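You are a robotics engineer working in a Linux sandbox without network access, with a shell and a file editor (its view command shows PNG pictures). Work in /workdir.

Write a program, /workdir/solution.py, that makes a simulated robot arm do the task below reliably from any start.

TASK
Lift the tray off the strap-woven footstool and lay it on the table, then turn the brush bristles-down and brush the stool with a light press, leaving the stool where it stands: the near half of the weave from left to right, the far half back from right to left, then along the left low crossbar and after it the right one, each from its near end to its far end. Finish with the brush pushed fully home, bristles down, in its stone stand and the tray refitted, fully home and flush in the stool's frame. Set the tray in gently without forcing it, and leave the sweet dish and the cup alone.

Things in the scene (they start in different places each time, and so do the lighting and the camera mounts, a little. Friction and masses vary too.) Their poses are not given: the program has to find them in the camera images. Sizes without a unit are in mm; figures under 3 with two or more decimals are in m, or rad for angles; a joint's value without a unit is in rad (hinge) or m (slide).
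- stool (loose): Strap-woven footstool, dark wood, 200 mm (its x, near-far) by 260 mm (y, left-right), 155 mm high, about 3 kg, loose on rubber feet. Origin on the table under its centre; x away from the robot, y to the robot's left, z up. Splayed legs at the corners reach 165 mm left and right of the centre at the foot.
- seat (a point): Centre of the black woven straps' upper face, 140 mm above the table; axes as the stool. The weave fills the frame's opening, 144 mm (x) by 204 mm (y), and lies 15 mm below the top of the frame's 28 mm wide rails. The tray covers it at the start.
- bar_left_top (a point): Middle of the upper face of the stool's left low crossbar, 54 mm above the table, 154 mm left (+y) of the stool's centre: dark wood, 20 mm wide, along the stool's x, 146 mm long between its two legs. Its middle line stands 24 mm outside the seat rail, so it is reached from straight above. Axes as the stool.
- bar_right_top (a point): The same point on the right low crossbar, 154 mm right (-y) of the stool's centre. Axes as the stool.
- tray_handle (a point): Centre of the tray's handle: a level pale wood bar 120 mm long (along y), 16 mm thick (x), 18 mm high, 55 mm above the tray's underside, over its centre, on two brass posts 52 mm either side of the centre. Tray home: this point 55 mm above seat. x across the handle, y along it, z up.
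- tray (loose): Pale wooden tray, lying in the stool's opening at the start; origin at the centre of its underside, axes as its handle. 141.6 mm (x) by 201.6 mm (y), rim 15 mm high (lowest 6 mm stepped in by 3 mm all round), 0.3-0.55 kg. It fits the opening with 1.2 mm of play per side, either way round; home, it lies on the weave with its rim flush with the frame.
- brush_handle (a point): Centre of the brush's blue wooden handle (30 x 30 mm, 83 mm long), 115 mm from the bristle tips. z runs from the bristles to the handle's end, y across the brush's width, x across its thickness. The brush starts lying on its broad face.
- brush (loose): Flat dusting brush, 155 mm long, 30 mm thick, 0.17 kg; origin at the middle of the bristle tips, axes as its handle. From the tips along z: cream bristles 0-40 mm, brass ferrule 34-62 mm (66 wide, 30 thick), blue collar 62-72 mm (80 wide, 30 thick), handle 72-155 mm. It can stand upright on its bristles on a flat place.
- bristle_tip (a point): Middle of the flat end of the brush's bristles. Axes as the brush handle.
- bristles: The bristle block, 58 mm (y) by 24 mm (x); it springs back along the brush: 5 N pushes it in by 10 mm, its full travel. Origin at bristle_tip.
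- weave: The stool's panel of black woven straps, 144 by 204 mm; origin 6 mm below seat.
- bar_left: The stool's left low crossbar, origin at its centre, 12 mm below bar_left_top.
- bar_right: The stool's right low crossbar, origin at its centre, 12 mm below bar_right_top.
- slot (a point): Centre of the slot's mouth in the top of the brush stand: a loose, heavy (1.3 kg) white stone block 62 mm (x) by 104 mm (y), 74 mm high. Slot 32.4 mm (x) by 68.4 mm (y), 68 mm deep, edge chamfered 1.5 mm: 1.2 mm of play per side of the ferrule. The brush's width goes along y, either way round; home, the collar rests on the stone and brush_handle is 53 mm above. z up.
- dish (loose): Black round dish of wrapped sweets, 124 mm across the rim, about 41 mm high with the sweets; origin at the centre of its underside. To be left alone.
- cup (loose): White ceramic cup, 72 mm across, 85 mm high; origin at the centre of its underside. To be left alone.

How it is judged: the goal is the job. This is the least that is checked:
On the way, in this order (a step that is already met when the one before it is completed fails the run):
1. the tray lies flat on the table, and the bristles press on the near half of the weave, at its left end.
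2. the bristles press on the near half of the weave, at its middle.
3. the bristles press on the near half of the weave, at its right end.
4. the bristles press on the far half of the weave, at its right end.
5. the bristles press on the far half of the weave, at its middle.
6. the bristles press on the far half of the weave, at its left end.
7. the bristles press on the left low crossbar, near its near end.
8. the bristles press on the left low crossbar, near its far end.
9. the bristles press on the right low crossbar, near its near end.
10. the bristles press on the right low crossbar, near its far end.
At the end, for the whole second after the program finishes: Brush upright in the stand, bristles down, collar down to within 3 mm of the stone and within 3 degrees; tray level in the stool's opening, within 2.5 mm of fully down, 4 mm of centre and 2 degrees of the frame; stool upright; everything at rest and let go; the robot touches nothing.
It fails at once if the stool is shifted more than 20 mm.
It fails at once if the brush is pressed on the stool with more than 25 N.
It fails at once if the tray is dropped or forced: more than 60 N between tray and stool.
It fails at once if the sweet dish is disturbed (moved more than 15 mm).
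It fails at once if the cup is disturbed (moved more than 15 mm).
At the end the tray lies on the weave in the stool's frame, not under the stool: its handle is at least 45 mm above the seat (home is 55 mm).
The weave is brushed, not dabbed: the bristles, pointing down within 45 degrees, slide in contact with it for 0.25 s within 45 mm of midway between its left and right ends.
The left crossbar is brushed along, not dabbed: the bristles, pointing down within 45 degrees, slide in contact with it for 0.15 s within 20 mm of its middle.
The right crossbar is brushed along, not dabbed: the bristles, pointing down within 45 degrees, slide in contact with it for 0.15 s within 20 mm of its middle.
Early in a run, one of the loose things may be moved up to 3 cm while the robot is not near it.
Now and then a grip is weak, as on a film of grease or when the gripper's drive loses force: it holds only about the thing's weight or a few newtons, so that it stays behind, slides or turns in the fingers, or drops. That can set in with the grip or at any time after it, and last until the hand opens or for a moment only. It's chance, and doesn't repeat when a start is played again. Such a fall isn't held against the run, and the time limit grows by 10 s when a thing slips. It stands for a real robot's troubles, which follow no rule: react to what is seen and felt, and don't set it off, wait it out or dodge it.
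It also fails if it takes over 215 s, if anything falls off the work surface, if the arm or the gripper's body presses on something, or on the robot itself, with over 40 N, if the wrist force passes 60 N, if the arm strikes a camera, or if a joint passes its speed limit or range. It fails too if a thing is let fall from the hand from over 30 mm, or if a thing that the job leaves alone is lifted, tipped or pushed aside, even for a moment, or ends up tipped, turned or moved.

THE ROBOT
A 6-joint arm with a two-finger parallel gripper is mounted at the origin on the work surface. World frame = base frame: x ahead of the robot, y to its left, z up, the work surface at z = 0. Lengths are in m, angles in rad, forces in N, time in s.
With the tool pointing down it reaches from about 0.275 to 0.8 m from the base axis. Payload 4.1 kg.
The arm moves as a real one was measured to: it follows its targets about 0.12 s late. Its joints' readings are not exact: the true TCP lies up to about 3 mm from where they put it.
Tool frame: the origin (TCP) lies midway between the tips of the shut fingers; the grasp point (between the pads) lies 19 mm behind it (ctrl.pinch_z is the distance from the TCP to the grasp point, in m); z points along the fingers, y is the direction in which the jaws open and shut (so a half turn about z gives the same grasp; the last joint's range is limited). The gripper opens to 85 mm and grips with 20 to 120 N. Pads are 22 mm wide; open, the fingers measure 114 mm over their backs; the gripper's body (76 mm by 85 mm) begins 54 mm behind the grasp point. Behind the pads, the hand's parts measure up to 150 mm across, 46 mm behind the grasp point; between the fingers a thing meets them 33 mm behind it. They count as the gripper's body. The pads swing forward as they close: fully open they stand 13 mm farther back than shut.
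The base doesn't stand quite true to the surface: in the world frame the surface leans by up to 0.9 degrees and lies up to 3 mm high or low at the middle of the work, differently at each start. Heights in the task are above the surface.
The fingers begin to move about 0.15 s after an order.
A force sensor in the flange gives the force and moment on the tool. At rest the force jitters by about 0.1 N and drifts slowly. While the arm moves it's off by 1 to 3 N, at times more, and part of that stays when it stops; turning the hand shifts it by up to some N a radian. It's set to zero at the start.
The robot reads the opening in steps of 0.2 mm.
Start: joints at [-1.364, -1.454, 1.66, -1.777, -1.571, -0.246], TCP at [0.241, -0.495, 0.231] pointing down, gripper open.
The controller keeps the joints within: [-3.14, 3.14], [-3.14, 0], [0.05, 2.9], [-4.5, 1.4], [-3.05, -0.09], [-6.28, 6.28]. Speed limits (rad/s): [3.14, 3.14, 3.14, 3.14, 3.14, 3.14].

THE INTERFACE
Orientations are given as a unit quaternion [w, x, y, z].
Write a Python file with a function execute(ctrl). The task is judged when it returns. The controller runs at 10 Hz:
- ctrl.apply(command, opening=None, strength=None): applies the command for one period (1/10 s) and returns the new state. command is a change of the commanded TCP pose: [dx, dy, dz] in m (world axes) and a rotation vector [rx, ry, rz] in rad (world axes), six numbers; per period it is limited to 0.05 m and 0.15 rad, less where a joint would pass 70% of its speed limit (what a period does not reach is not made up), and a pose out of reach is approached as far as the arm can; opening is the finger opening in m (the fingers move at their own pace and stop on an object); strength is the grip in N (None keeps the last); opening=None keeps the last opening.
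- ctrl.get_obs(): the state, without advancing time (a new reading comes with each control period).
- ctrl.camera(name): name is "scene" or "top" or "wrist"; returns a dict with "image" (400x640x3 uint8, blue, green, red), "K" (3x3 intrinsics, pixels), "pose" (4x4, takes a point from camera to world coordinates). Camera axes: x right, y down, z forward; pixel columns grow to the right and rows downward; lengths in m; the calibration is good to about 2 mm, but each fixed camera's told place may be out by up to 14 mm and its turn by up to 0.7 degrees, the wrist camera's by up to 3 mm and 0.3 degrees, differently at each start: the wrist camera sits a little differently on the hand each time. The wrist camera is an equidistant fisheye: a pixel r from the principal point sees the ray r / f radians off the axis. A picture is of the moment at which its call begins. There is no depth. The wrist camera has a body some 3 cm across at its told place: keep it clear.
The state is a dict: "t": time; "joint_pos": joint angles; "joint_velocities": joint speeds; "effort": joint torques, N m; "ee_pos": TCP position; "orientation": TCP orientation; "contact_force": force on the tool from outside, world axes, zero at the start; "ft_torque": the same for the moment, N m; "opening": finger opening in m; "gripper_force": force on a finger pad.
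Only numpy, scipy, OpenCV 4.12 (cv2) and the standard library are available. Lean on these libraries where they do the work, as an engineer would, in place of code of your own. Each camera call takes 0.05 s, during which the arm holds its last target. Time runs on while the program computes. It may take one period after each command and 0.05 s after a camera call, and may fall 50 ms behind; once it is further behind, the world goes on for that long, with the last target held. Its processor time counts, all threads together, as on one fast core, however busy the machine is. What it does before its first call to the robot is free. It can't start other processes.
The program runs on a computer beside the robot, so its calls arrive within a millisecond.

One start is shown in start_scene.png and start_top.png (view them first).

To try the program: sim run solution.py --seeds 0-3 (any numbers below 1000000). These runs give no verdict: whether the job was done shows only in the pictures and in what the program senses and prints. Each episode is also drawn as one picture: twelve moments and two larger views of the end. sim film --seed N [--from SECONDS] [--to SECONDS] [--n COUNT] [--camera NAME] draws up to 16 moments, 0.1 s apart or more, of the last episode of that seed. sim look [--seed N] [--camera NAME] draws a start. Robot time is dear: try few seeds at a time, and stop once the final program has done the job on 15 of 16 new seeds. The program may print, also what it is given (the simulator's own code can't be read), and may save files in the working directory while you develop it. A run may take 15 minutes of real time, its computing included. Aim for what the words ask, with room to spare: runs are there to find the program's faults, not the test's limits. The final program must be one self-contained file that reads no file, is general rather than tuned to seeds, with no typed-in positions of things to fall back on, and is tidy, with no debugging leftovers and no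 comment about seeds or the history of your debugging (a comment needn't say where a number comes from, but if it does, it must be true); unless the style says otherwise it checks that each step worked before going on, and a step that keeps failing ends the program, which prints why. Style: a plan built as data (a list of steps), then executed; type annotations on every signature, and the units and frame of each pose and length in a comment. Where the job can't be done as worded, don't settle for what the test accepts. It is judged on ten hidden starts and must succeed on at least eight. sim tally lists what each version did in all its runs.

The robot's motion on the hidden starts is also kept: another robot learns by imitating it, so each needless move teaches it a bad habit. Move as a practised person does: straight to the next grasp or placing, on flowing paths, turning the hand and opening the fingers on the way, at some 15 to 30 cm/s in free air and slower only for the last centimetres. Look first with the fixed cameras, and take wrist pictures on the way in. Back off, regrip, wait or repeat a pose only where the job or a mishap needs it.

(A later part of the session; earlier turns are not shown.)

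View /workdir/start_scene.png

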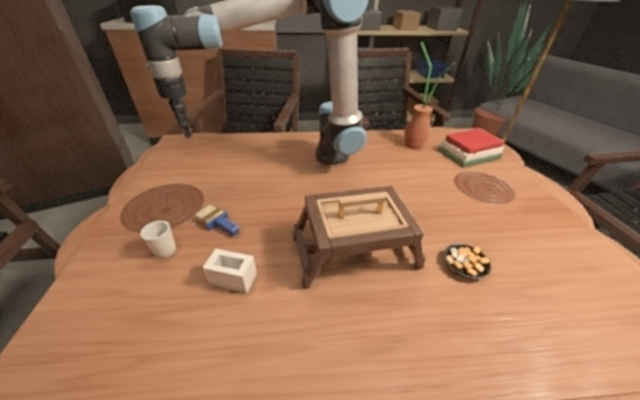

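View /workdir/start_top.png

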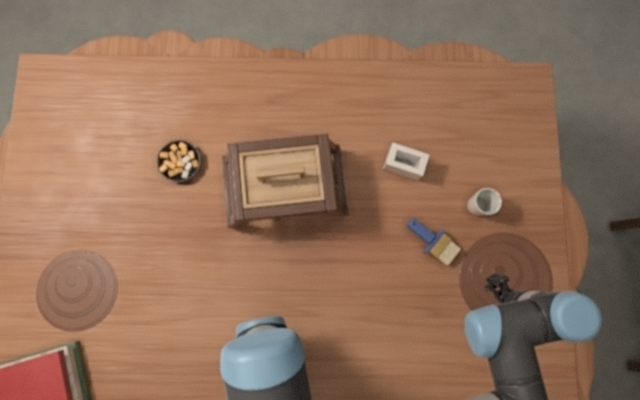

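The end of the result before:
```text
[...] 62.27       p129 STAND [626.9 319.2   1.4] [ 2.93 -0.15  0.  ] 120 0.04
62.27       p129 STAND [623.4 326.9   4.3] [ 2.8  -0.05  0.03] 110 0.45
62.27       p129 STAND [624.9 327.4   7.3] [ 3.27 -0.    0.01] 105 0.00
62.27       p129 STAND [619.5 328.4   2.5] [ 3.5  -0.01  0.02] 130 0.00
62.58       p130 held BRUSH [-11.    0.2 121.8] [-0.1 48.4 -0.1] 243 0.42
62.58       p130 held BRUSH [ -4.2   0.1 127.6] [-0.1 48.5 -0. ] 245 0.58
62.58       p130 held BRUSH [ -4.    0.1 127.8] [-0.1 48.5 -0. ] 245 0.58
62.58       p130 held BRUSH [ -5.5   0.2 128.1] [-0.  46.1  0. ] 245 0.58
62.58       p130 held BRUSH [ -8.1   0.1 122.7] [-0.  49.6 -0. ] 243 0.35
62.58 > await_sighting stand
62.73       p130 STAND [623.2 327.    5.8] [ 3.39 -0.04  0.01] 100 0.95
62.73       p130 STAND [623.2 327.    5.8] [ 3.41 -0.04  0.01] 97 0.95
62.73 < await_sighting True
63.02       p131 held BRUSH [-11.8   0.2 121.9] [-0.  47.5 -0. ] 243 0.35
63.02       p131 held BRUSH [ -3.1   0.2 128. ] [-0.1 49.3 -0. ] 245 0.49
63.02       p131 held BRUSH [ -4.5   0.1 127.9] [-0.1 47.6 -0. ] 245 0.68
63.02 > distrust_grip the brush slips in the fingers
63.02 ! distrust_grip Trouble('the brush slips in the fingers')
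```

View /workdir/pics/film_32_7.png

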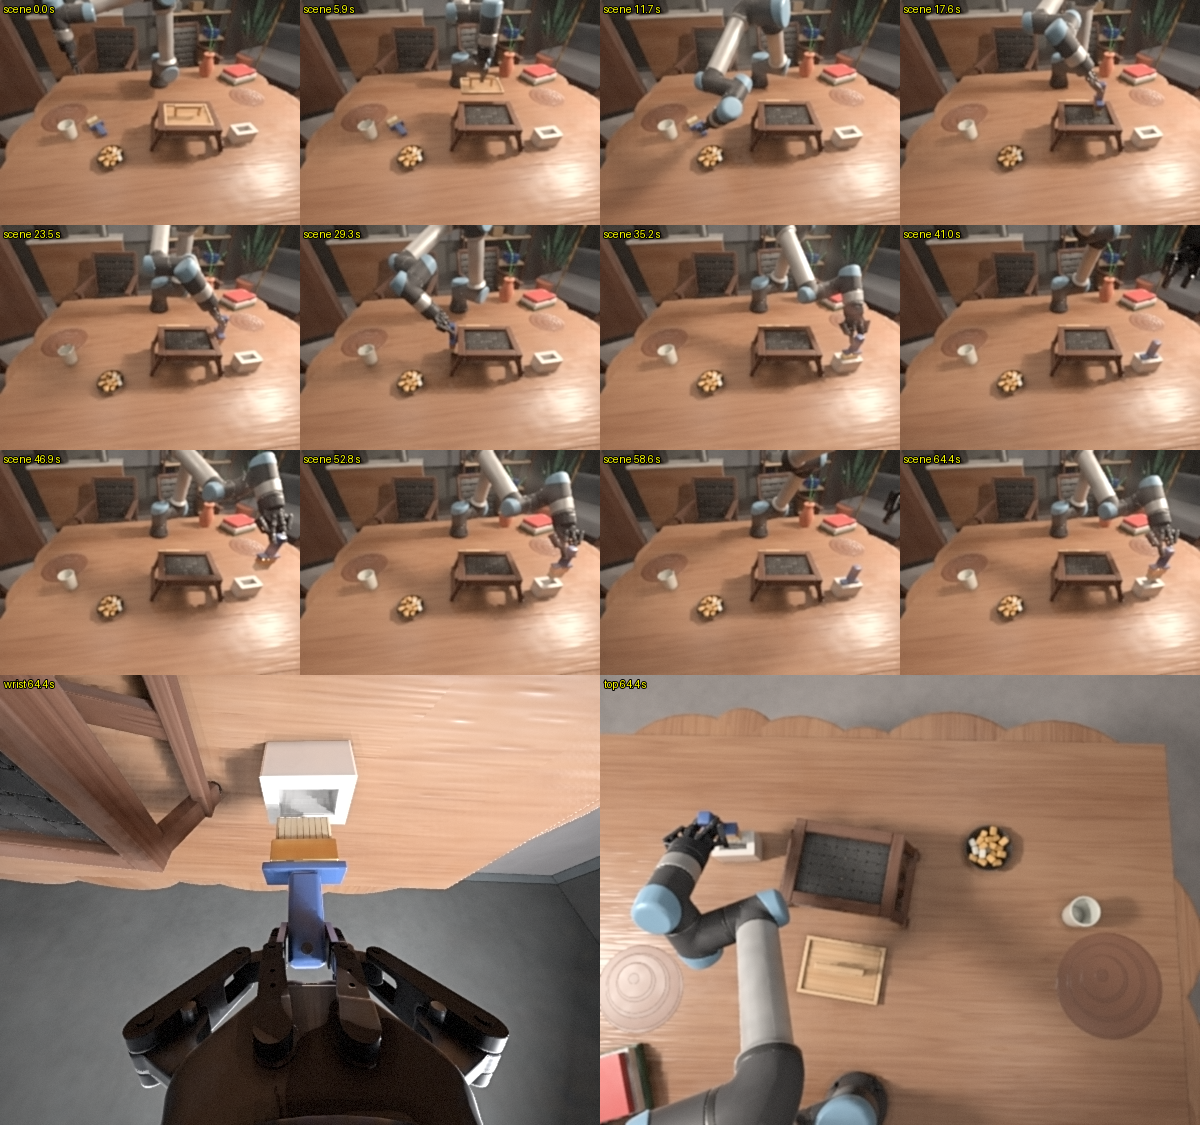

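```bash
cd /workdir && sed -i "s/    im=draw(S,v,/    if c['poses'] and w:v.screens+=[(S.STAND.solid,c['poses']['stand'])] if not any(e[2]=='fit' and e[1]==k and e[3]=='STAND' for e in r['ev']) else []\n    im=draw(S,v,/" dev/pv.py && python3 dev/pv.py 9 84 86 90 93; for n in 4 5 6 8 10 11; do python3 dev/show.py $n 30 50 f | grep -v held | grep BRUSH; done
```

View /workdir/pics/z.png

```text
36.02       p80 BRUSH [607.2 330.8  89.7] [-32.98  88.73 153.5 ] 117 0.67
37.98       p83 BRUSH [606.4 320.   90.4] [  81.69   89.6  -118.57] 93 0.85
35.17       p78 BRUSH [ 602.8 -334.1   89.8] [  7.08  88.86 174.56] 119 0.71
36.83       p83 BRUSH [ 617.  -325.2   85.1] [149.14  89.01 -45.82] 117 0.73
36.29       p81 BRUSH [ 614.5 -317.9   88.2] [158.67  89.24 -34.51] 119 0.68
45.95       p102 BRUSH [596.  300.6  88.1] [  32.53   88.82 -142.37] 119 0.70
```

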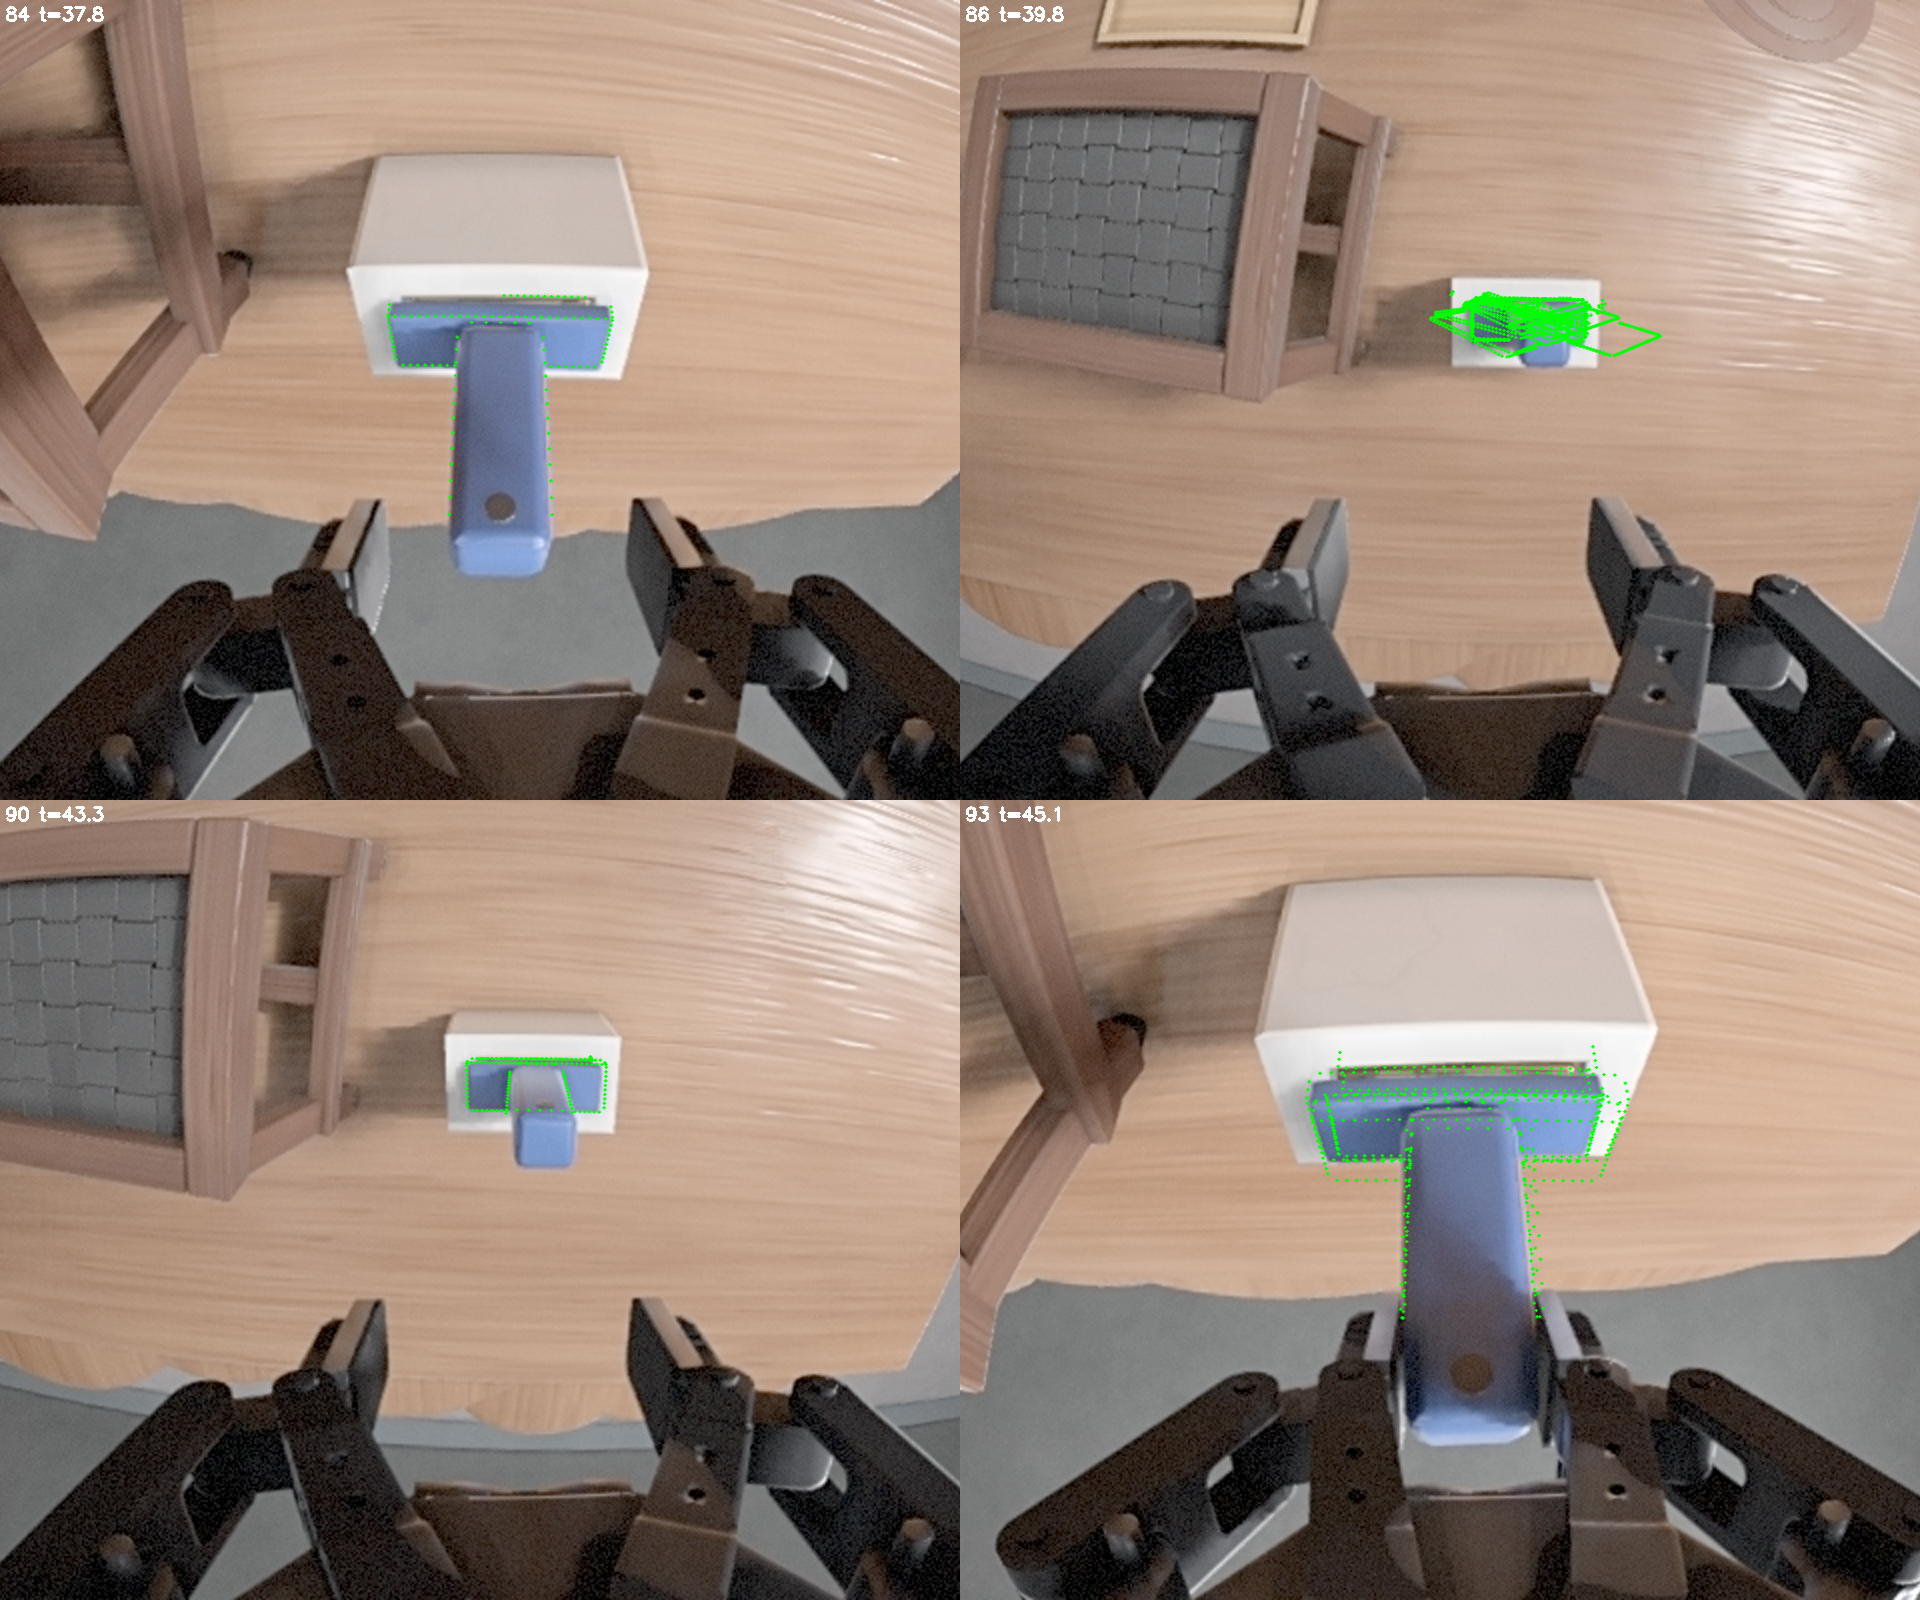

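```bash
cd /workdir && python3 dev/show.py 11 3.8 19 efo | cut -c1-120 | grep -v "^1[1-4]\.[0-9]* *\[" | head -190; for n in 4 5 6 8 10 11; do python3 dev/show.py $n 40 60 f | tail -2;  python3 dev/show.py $n 3 5 f | grep -v held | tail -1; done
```

```text
3.85    [539.6  46.8 212.9] F[ 0.9  0.4 -0.6] M[ 0.01 -0.01  0.02] op46.0 g0
3.95    [539.   48.  200.9] F[ 0.6  1.1 -0.4] M[ 0.02 -0.    0.02] op40.0 g0
4.05    [538.5  48.8 190.9] F[-1.2  2.6  0.2] M[0.01 0.01 0.03] op32.1 g0
4.20    [538.2  49.2 181.7] F[-1.5  1.4  0.1] M[0.   0.   0.02] op32.1 g0
4.20 > close_on tray 0.016 50.0
4.30    [538.1  49.2 177.3] F[-0.3  1.2  0.2] M[ 0.01 -0.    0.01] op32.1 g0
4.40    [538.   49.2 173.7] F[-0.7  1.7  0.2] M[-0.01 -0.    0.02] op32.1 g0
4.50    [537.9  49.2 171.4] F[-0.4  0.8 -0.3] M[-0.01  0.    0.02] op32.1 g0
4.60    [537.9  49.2 170.5] F[-1.3  1.3  0.4] M[ 0.   -0.    0.02] op26.0 g0
4.70    [538.   49.2 170.4] F[-0.9  2.1  3.5] M[0.1  0.14 0.03] op15.2 g49
4.70       p11 held SEATED_TRAY [ 0.3  0.1 33. ] [-90.    0.1   0.1] 70 1.00
4.85    [537.7  49.2 170.7] F[-0.5  1.9 -3.8] M[0.01 0.01 0.03] op15.2 g49
4.95    [537.6  49.2 174. ] F[-1.   2.2 -3.7] M[ 0.02 -0.01  0.02] op15.2 g44
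5.05    [537.7  49.2 180.7] F[-1.2  1.3 -3.1] M[-0.    0.02  0.02] op15.2 g42
5.05 > free_spot
5.05 > tray_home
5.05 > travel
5.15    [536.8  48.6 189.3] F[ 4.6  1.6 -3.2] M[ 0.3  -1.22  0.02] op14.7 g42
5.15       p12 held TRAY [ 0.3  0.4 33. ] [-89.9   0.1   0.1] 70 0.00
5.15       p12 held TRAY [ 0.2 -0.2 51.2] [-90.   0.   0.] 74 1.00
5.15 > distrust_grip the tray slips in the fingers
5.15 ! distrust_grip Trouble('the tray slips in the fingers')
5.15 ! travel Trouble('the tray slips in the fingers')
5.15 > hold tray
5.15 > put_back tray
5.15 > insert
5.15 > lower
5.30    [533.5  46.3 199.9] F[ 5.9  2.4 -0.2] M[ 0.37 -1.87  0.02] op14.5 g42
5.40    [533.2  46.2 200.8] F[6.  2.  0.1] M[ 0.34 -2.01  0.02] op14.5 g42
5.50    [533.3  46.3 200.7] F[6.  1.9 0.2] M[ 0.19 -1.86  0.04] op14.5 g42
5.60    [533.7  46.4 200.3] F[ 5.3  1.2 -0.1] M[-0.06 -1.7   0.02] op14.5 g42
5.60       p13 held TRAY [ 0.1 -1.4 46.7] [-90.    0.8   0. ] 74 0.29
5.60       p13 held TRAY [ 0.2 -0.  76.2] [-90.   -0.7   0.1] 24 0.00
5.60       p13 held TRAY [ 0.1 -0.4 71.2] [-90.   -0.3   0. ] 44 0.00
5.60       p13 held TRAY [ 0.2  1.8 76.2] [-90.   -0.6   0.1] 25 0.00
5.60       p13 held TRAY [ 0.2  0.1 75.9] [-90.   -0.9   0.1] 24 0.00
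5.75    [534.4  46.7 199.7] F[ 4.8  0.7 -0.4] M[-0.07 -1.55  0.03] op14.5 g42
5.85    [534.9  47.  199.2] F[ 4.2  0.3 -0.2] M[-0.12 -1.38  0.03] op14.2 g42
5.95    [535.4  47.3 198.6] F[ 3.8  0.5 -0.1] M[-0.13 -1.2   0.03] op14.2 g42
6.05    [536.   47.7 198. ] F[ 2.3 -0.5 -1.2] M[-0.14 -0.97  0.04] op14.2 g42
6.05       p14 held TRAY [ 0.2 -1.8 53.4] [-90.   -0.3   0.1] 74 0.50
6.05       p14 held TRAY [ 0.2 -2.1 54.2] [-90.    0.1   0. ] 74 0.50
6.05       p14 held TRAY [ 0.2 -2.  54.1] [-90.  -0.   0.] 72 0.50
6.05       p14 held TRAY [ 0.2  1.1 81.1] [-90.   -6.5   0. ] 0 0.00
6.05       p14 held TRAY [ 0.1 -5.9 61.3] [-90.   5.   0.] 76 0.29
6.20    [536.6  48.1 197.3] F[ 2.   0.3 -1.6] M[-0.15 -0.69  0.03] op14.2 g42
6.30    [537.   48.4 196.8] F[ 1.5  0.8 -1.6] M[-0.11 -0.59  0.04] op14.2 g42
6.40    [537.5  48.6 196.3] F[-2.6  0.8  4.2] M[-0.14  0.52  0.04] op14.2 g43
6.50    [537.7  48.8 195.4] F[-2.3  0.4  5.1] M[-0.11  0.57  0.02] op14.2 g45
6.50       p15 held TRAY [ 0.3 -0.4 57. ] [-90.   -0.6   0.1] 74 1.00
6.50 > distrust_grip the tray slips in the fingers
6.65    [537.9  48.9 194.2] F[-3.3  0.6  5.2] M[-0.09  0.61  0.02] op14.2 g49
6.75    [538.   48.9 193.1] F[-2.8  1.   5.7] M[-0.08  0.64  0.03] op14.2 g51
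6.85    [538.   48.9 192.1] F[-3.2  0.8  5.7] M[-0.1   0.65  0.03] op14.2 g54
6.95    [538.   48.9 191.2] F[-2.   1.1  4.5] M[-0.07  0.5   0.04] op14.7 g43
6.95       p16 held TRAY [ 0.4 -0.9 53.9] [-90.    0.1   0.1] 74 1.00
7.10    [537.9  48.9 190.4] F[-2.6  1.9  4.3] M[-0.06  0.51  0.05] op14.7 g43
7.20    [537.9  48.9 190. ] F[-2.8  1.2  4.4] M[-0.06  0.49  0.04] op14.7 g43
7.30    [537.9  48.9 189.6] F[-2.3  1.1  3.8] M[-0.07  0.5   0.04] op14.7 g43
7.40    [537.9  48.9 189.4] F[-2.8  0.6  4.3] M[-0.07  0.49  0.03] op14.7 g43
7.40       p17 held TRAY [ 0.4 -1.  52.1] [-90.    0.2   0.1] 74 1.00
7.40 > distrust_grip the tray slips in the fingers
7.40 < lower False
7.40 > let_go
7.40 > open_fingers
7.55    [537.9  48.9 189.2] F[-2.6  0.7  4.8] M[-0.06  0.5   0.03] op14.7 g43
7.65    [537.9  48.9 189. ] F[-1.1  1.5  0.4] M[0.01 0.01 0.02] op20.7 g0
7.75    [537.9  48.9 188.9] F[-0.9  1.3  0.4] M[ 0.01 -0.    0.03] op35.4 g0
7.75 < open_fingers tray
7.85    [537.8  49.  189.5] F[-1.1  1.6 -0. ] M[ 0.   -0.02  0.03] op45.8 g0
7.95    [537.8  49.  193. ] F[-0.9  1.1 -0.5] M[0.01 0.   0.02] op46.0 g0
8.05    [537.8  49.  200.1] F[-0.5  1.5 -0.8] M[ 0.   -0.    0.01] op46.0 g0
8.15    [537.9  49.  210.7] F[-1.3  0.5 -0. ] M[-0.01  0.01  0.01] op46.0 g0
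8.15       p18 TRAY [537.4  49.6 137.9] [ 7.9   0.19 -0.15] 78 1.00
8.15 > take_tray
8.15 > take tray 0.016 50.0
8.15 > approach tray
8.15 > travel
8.30    [537.9  49.  225.4] F[-0.5  1.1 -0.2] M[0.   0.02 0.03] op46.0 g0
8.30 > await_sighting tray
8.30 < await_sighting True
8.45    [537.9  49.2 235.1] F[-1.2  1.9 -0.1] M[-0.02  0.    0.03] op46.0 g0
8.45       p19 TRAY [537.4  49.6 137.8] [ 7.88  0.11 -0.11] 80 1.00
8.55    [538.   49.4 237.1] F[-0.9  1.3  0.8] M[ 0.01 -0.01  0.02] op46.0 g0
8.65    [537.9  49.6 233.3] F[-0.8  1.9  0.8] M[0.01 0.   0.03] op46.0 g0
8.75    [537.8  49.8 223.8] F[-1.2  2.7  0.7] M[ 0.01 -0.01  0.03] op46.0 g0
8.90    [537.6  49.8 209.2] F[-0.   2.2 -0.2] M[0.01 0.01 0.03] op46.0 g0
8.90       p20 TRAY [537.3  49.5 137. ] [ 7.92  0.2  -0.09] 80 1.00
9.00    [537.6  49.7 199.5] F[-0.4  0.7 -0.2] M[-0.   -0.    0.02] op40.0 g0
9.10    [537.5  49.7 190.3] F[-0.7  0.7  0.1] M[0.01 0.   0.02] op32.1 g0
9.20    [537.4  49.7 183. ] F[-1.3  1.2 -0.5] M[ 0.01 -0.01  0.02] op32.1 g0
9.20 > close_on tray 0.016 50.0
9.35    [537.4  49.7 176.6] F[-0.7  2.   0.3] M[ 0.03 -0.01  0.02] op32.1 g0
9.45    [537.4  49.6 173.5] F[-1.7  1.6 -0.4] M[0.01 0.   0.04] op32.1 g0
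9.55    [537.4  49.6 171.2] F[-1.4  2.3 -0.8] M[-0.    0.    0.03] op32.1 g0
9.65    [537.4  49.6 170.3] F[-1.   1.6 -0.1] M[ 0.01 -0.01  0.02] op26.0 g0
9.75    [537.5  49.6 170.2] F[-0.8  1.8  2.6] M[0.1  0.19 0.02] op15.4 g49
9.75       p22 held TRAY [ 0.2 -0.  32.7] [-90.  -0.   0.] 70 1.00
9.90    [537.2  49.6 170.5] F[-0.5  1.2 -4.3] M[-0.01  0.03  0.03] op15.2 g49
10.00    [537.1  49.6 173.8] F[-1.  1. -5.] M[0.01 0.   0.02] op15.2 g49
10.10    [537.2  49.6 180.4] F[-1.   1.7 -4.4] M[ 0.02 -0.01  0.02] op15.2 g49
10.10 > free_spot
10.10 > tray_home
10.10 > travel
10.20    [536.2  49.1 189. ] F[ 0.4  1.7 -4. ] M[ 0.08 -0.12  0.04] op15.2 g49
10.20       p23 held TRAY [ 0.2 -0.  32.8] [-90.   -0.1   0. ] 70 1.00
10.35    [530.2  45.5 200.5] F[ 0.9  2.2 -4.5] M[ 0.11 -0.17  0.03] op15.2 g49
10.45    [520.   39.6 207.6] F[ 0.5  1.7 -3.8] M[ 0.09 -0.17  0.01] op15.2 g49
10.55    [503.7  30.1 214.1] F[ 0.   2.2 -4.4] M[ 0.08 -0.13  0.02] op15.2 g49
10.65    [482.4  17.7 219.3] F[-0.4  1.9 -2.8] M[ 0.01 -0.03  0.02] op15.2 g49
10.65       p24 held TRAY [ 0.2 -0.1 32.8] [-90.  -0.   0.] 70 0.89
10.80    [455.8   2.5 223.5] F[ 0.1  2.6 -3.9] M[ 0.13 -0.23  0.04] op15.2 g49
10.90    [435.5  -9.2 224.7] F[-1.   1.5 -4.7] M[ 0.02 -0.07  0.03] op15.2 g49
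11.10       p25 held TRAY [ 0.1 -0.3 32.8] [-90.   0.   0.] 70 0.61
11.55       p26 held TRAY [ 0.1 -0.3 32.7] [-90.   -0.1   0. ] 70 0.86
12.00       p27 held TRAY [ 0.1 -0.2 33. ] [-90.   0.   0.] 70 1.00
12.25 > lower 3.5
12.45       p28 held TRAY [ 0.2 -0.1 32.9] [-90.    0.1   0. ] 70 1.00
12.90       p29 held TRAY [ 0.1 -0.1 32.9] [-90.    0.1   0. ] 70 1.00
13.35       p30 held TRAY [ 0.1 -0.1 32.9] [-90.    0.1   0. ] 70 1.00
13.70 < lower True
13.70 > let_go
13.70 > open_fingers
14.00 < open_fingers tray
14.40       p31 TRAY [320.  -75.2  -0.4] [ 7.97  0.26 -0.23] 74 1.00
14.40       p32 STOOL [542.7  46.9  -2.8] [ 8.08 -0.   -0.  ] 283 0.95
14.40 > hold brush
14.40 > take_brush
14.40 > choose_brush_grasp
14.40 < choose_brush_grasp (array([[ 7.07106781e-01,  8.65956056e-17, -7.07106781e-01,        -5
14.40 > take brush 0.03 60.0
14.40 > approach brush
14.40 > travel
15.05    [ 349.7 -124.3   93.1] F[-2.3  2.7  0.2] M[0.24 0.02 0.05] op60.0 g0
15.20    [ 363.8 -147.6   95.9] F[-1.9  4.5 -0.7] M[0.42 0.03 0.03] op60.0 g0
15.20       p34 BRUSH [ 415.5 -402.6   14.2] [-145.71    0.      0.  ] 0 0.00
15.30    [ 374.4 -165.4   98.2] F[-1.7  4.8 -1.2] M[ 0.44 -0.06  0.05] op60.0 g0
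15.40    [ 386.4 -185.3  100.7] F[-1.9  5.1 -1.1] M[ 0.5  -0.11  0.05] op60.0 g0
15.50    [ 398.7 -205.7  103. ] F[-1.1  4.7  2.5] M[ 0.57 -0.19  0.07] op60.0 g0
15.65    [ 413.2 -229.3  104.9] F[-0.6  6.6  0.6] M[ 0.72 -0.19  0.01] op60.0 g0
15.65       p35 BRUSH [ 411.7 -397.6   14.8] [-144.72   -0.05    0.  ] 212 0.78
15.65       p35 BRUSH [ 411.7 -397.3   15.2] [-144.76   -0.04    0.01] 218 0.81
15.75    [ 423.6 -246.7  105. ] F[-0.   3.3  0.4] M[ 0.66 -0.37  0.07] op60.0 g0
15.85    [ 434.6 -265.1  102.4] F[0.3 2.8 0.9] M[ 0.7  -0.47  0.08] op60.0 g0
15.95    [ 445.3 -283.1   96.8] F[0.  4.8 1.1] M[ 0.73 -0.56  0.08] op60.0 g0
16.10    [ 457.4 -303.4   87. ] F[-3.   7.8  0.8] M[ 0.81 -0.59 -0.01] op60.0 g0
16.10       p36 BRUSH [ 412.6 -395.8   15.8] [-144.18    0.03    0.05] 256 0.87
16.10 > await_sighting brush
16.10 < await_sighting True
16.20    [ 465.7 -317.9   78.8] F[0.5 6.6 0.2] M[ 0.74 -0.8   0.1 ] op60.0 g0
16.30    [ 471.6 -332.5   68.8] F[-0.4  6.2  0.9] M[ 0.74 -0.94  0.14] op60.0 g0
16.40    [ 473.  -344.6   58.2] F[1.1 5.4 0.5] M[ 0.71 -0.99  0.16] op60.0 g0
16.55    [ 469.2 -355.3   46. ] F[1.  6.8 1.1] M[ 0.72 -1.    0.14] op60.0 g0
16.55       p37 BRUSH [ 412.8 -397.8   13.3] [-145.17   -0.06   -0.02] 252 0.79
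16.65    [ 463.3 -360.    38. ] F[ 0.3  6.5 -0.2] M[ 0.76 -0.95  0.1 ] op60.0 g0
16.75    [ 457.1 -364.3   30.3] F[0.1 6.9 1.5] M[ 0.74 -0.96  0.1 ] op54.2 g0
16.85    [ 452.1 -368.    23.9] F[-0.1  6.6  0.5] M[ 0.75 -0.97  0.08] op46.0 g0
17.00    [ 447.9 -371.6   18. ] F[0.3 6.5 1.9] M[ 0.74 -0.97  0.08] op46.0 g0
17.00       p38 BRUSH [ 412.5 -397.8   13. ] [-145.14   -0.1     0.01] 244 0.79
17.00 > close_on brush 0.03 60.0
17.10    [ 445.6 -373.8   14.5] F[0.1 7.8 2. ] M[ 0.73 -0.96  0.09] op46.0 g0
17.20    [ 443.5 -375.8   11.3] F[0.1 7.  0.9] M[ 0.73 -0.96  0.1 ] op46.0 g0
17.30    [ 442.1 -377.1    9.2] F[0.3 6.7 0.6] M[ 0.72 -0.97  0.11] op46.0 g0
17.40    [ 441.3 -377.7    8.1] F[0.6 7.2 0.5] M[ 0.73 -0.97  0.11] op46.0 g0
17.50    [ 441.1 -377.8    7.8] F[0.  6.5 0.9] M[ 0.73 -0.97  0.1 ] op40.0 g0
17.60    [ 441.1 -377.9    7.9] F[0.2 6.8 0.3] M[ 0.74 -1.14  0.17] op29.2 g60
17.60       p39 held BRUSH [ -4.4   0.1 115. ] [ 0.  45.8  0. ] 241 0.83
17.60       p40 STOOL [542.9  47.2  -2.8] [ 8.07 -0.   -0.  ] 283 0.93
17.80    [ 441.  -377.8    8.3] F[ 0.1  6.8 -1.7] M[ 0.99 -1.34  0.09] op29.2 g60
17.90    [ 440.9 -377.7   11.6] F[-0.8  7.  -1.5] M[ 0.99 -1.33  0.09] op29.2 g60
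18.00    [ 441.  -377.7   18.5] F[-0.4  7.1 -1.3] M[ 0.99 -1.31  0.1 ] op29.2 g60
18.00       p41 held BRUSH [ -3.8   0.  115.3] [ 0.  45.9  0.1] 241 0.85
18.00 > brush_along
18.00 > travel
18.15    [ 441.1 -376.8   30. ] F[ 0.3  6.2 -2.2] M[ 0.98 -1.38  0.14] op29.2 g60
18.25    [ 441.6 -371.9   41.9] F[ 0.2  5.2 -1.3] M[ 0.9  -1.3   0.15] op29.2 g60
18.35    [ 442.6 -362.    56.3] F[-1.1  6.4 -0. ] M[ 0.89 -1.21  0.16] op29.2 g60
18.45    [ 444.2 -346.9   71.9] F[ 0.2  4.4 -0.5] M[ 0.86 -1.14  0.14] op29.2 g60
18.45       p42 held BRUSH [ -4.8   0.  115. ] [ 0.  45.2  0.1] 241 0.84
18.60    [ 446.4 -324.1   91.7] F[ 0.6  5.6 -1.6] M[ 0.86 -1.02  0.15] op29.2 g60
18.70    [ 448.1 -306.   106.2] F[-0.2  5.2 -1.2] M[ 0.85 -0.86  0.11] op29.2 g60
18.80    [ 450.2 -285.7  123.1] F[ 1.   5.7 -0.7] M[ 0.79 -0.69  0.09] op29.2 g60
18.90    [ 452.3 -264.8  140.3] F[-0.9  4.9 -1.5] M[ 0.71 -0.58  0.07] op29.2 g60
18.90       p43 held BRUSH [ -5.   -0.  115.1] [ 0.  44.8  0.1] 241 0.69
44.02       p98 held TRAY [ 0.1  0.  33. ] [-90.1   0.    0. ] 68 1.00
44.88       p99 TRAY [568.7   1.6 139.7] [-12.02   0.01  -0.2 ] 72 1.00
3.62       p9 SEATED_TRAY [569.3   1.8 139.8] [-12.07  -0.    -0.03] 72 1.00
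45.73       p100 held TRAY [-0.2 -0.1 32.9] [-90.   -0.1  -0.1] 70 1.00
46.58       p101 TRAY [524.6 -27.1 136.7] [ 2.08 -0.16  0.29] 53 1.00
3.62       p9 SEATED_TRAY [523.8 -26.6 136.2] [ 2.02 -0.01  0.03] 74 1.00
42.82       p95 held TRAY [-0.2  0.2 32.9] [-90.1   0.   -0.1] 70 1.00
43.67       p96 TRAY [548.4 -16.3 140. ] [-3.74  0.29  0.  ] 74 1.00
3.67       p9 SEATED_TRAY [549.2 -16.1 139.9] [-3.7   0.01  0.01] 74 1.00
44.77       p102 held TRAY [-0.  -0.2 33.3] [-90.  -0.  -0.] 68 1.00
45.52       p103 TRAY [561.1  29.1 138.9] [-6.47  0.25  0.77] 72 1.00
4.22       p10 SEATED_TRAY [561.2  29.  138.3] [-6.43  0.    0.06] 72 1.00
44.14       p100 held TRAY [ 0.3 -0.1 35.7] [-90.    0.1   0.1] 70 1.00
44.89       p101 TRAY [565.4 -21.5 136.7] [ 7.84  0.32 -0.42] 74 1.00
3.19       p8 SEATED_TRAY [566.1 -21.  136. ] [ 7.78  0.   -0.02] 78 1.00
54.55       p122 held TRAY [-0.  -0.1 32.4] [-90.   -0.1  -0. ] 70 1.00
55.30       p123 TRAY [537.5  48.9 137.9] [ 7.85  0.39 -0.1 ] 74 1.00
3.75       p9 SEATED_TRAY [537.9  49.1 137.2] [ 7.94  0.   -0.01] 79 1.00
```

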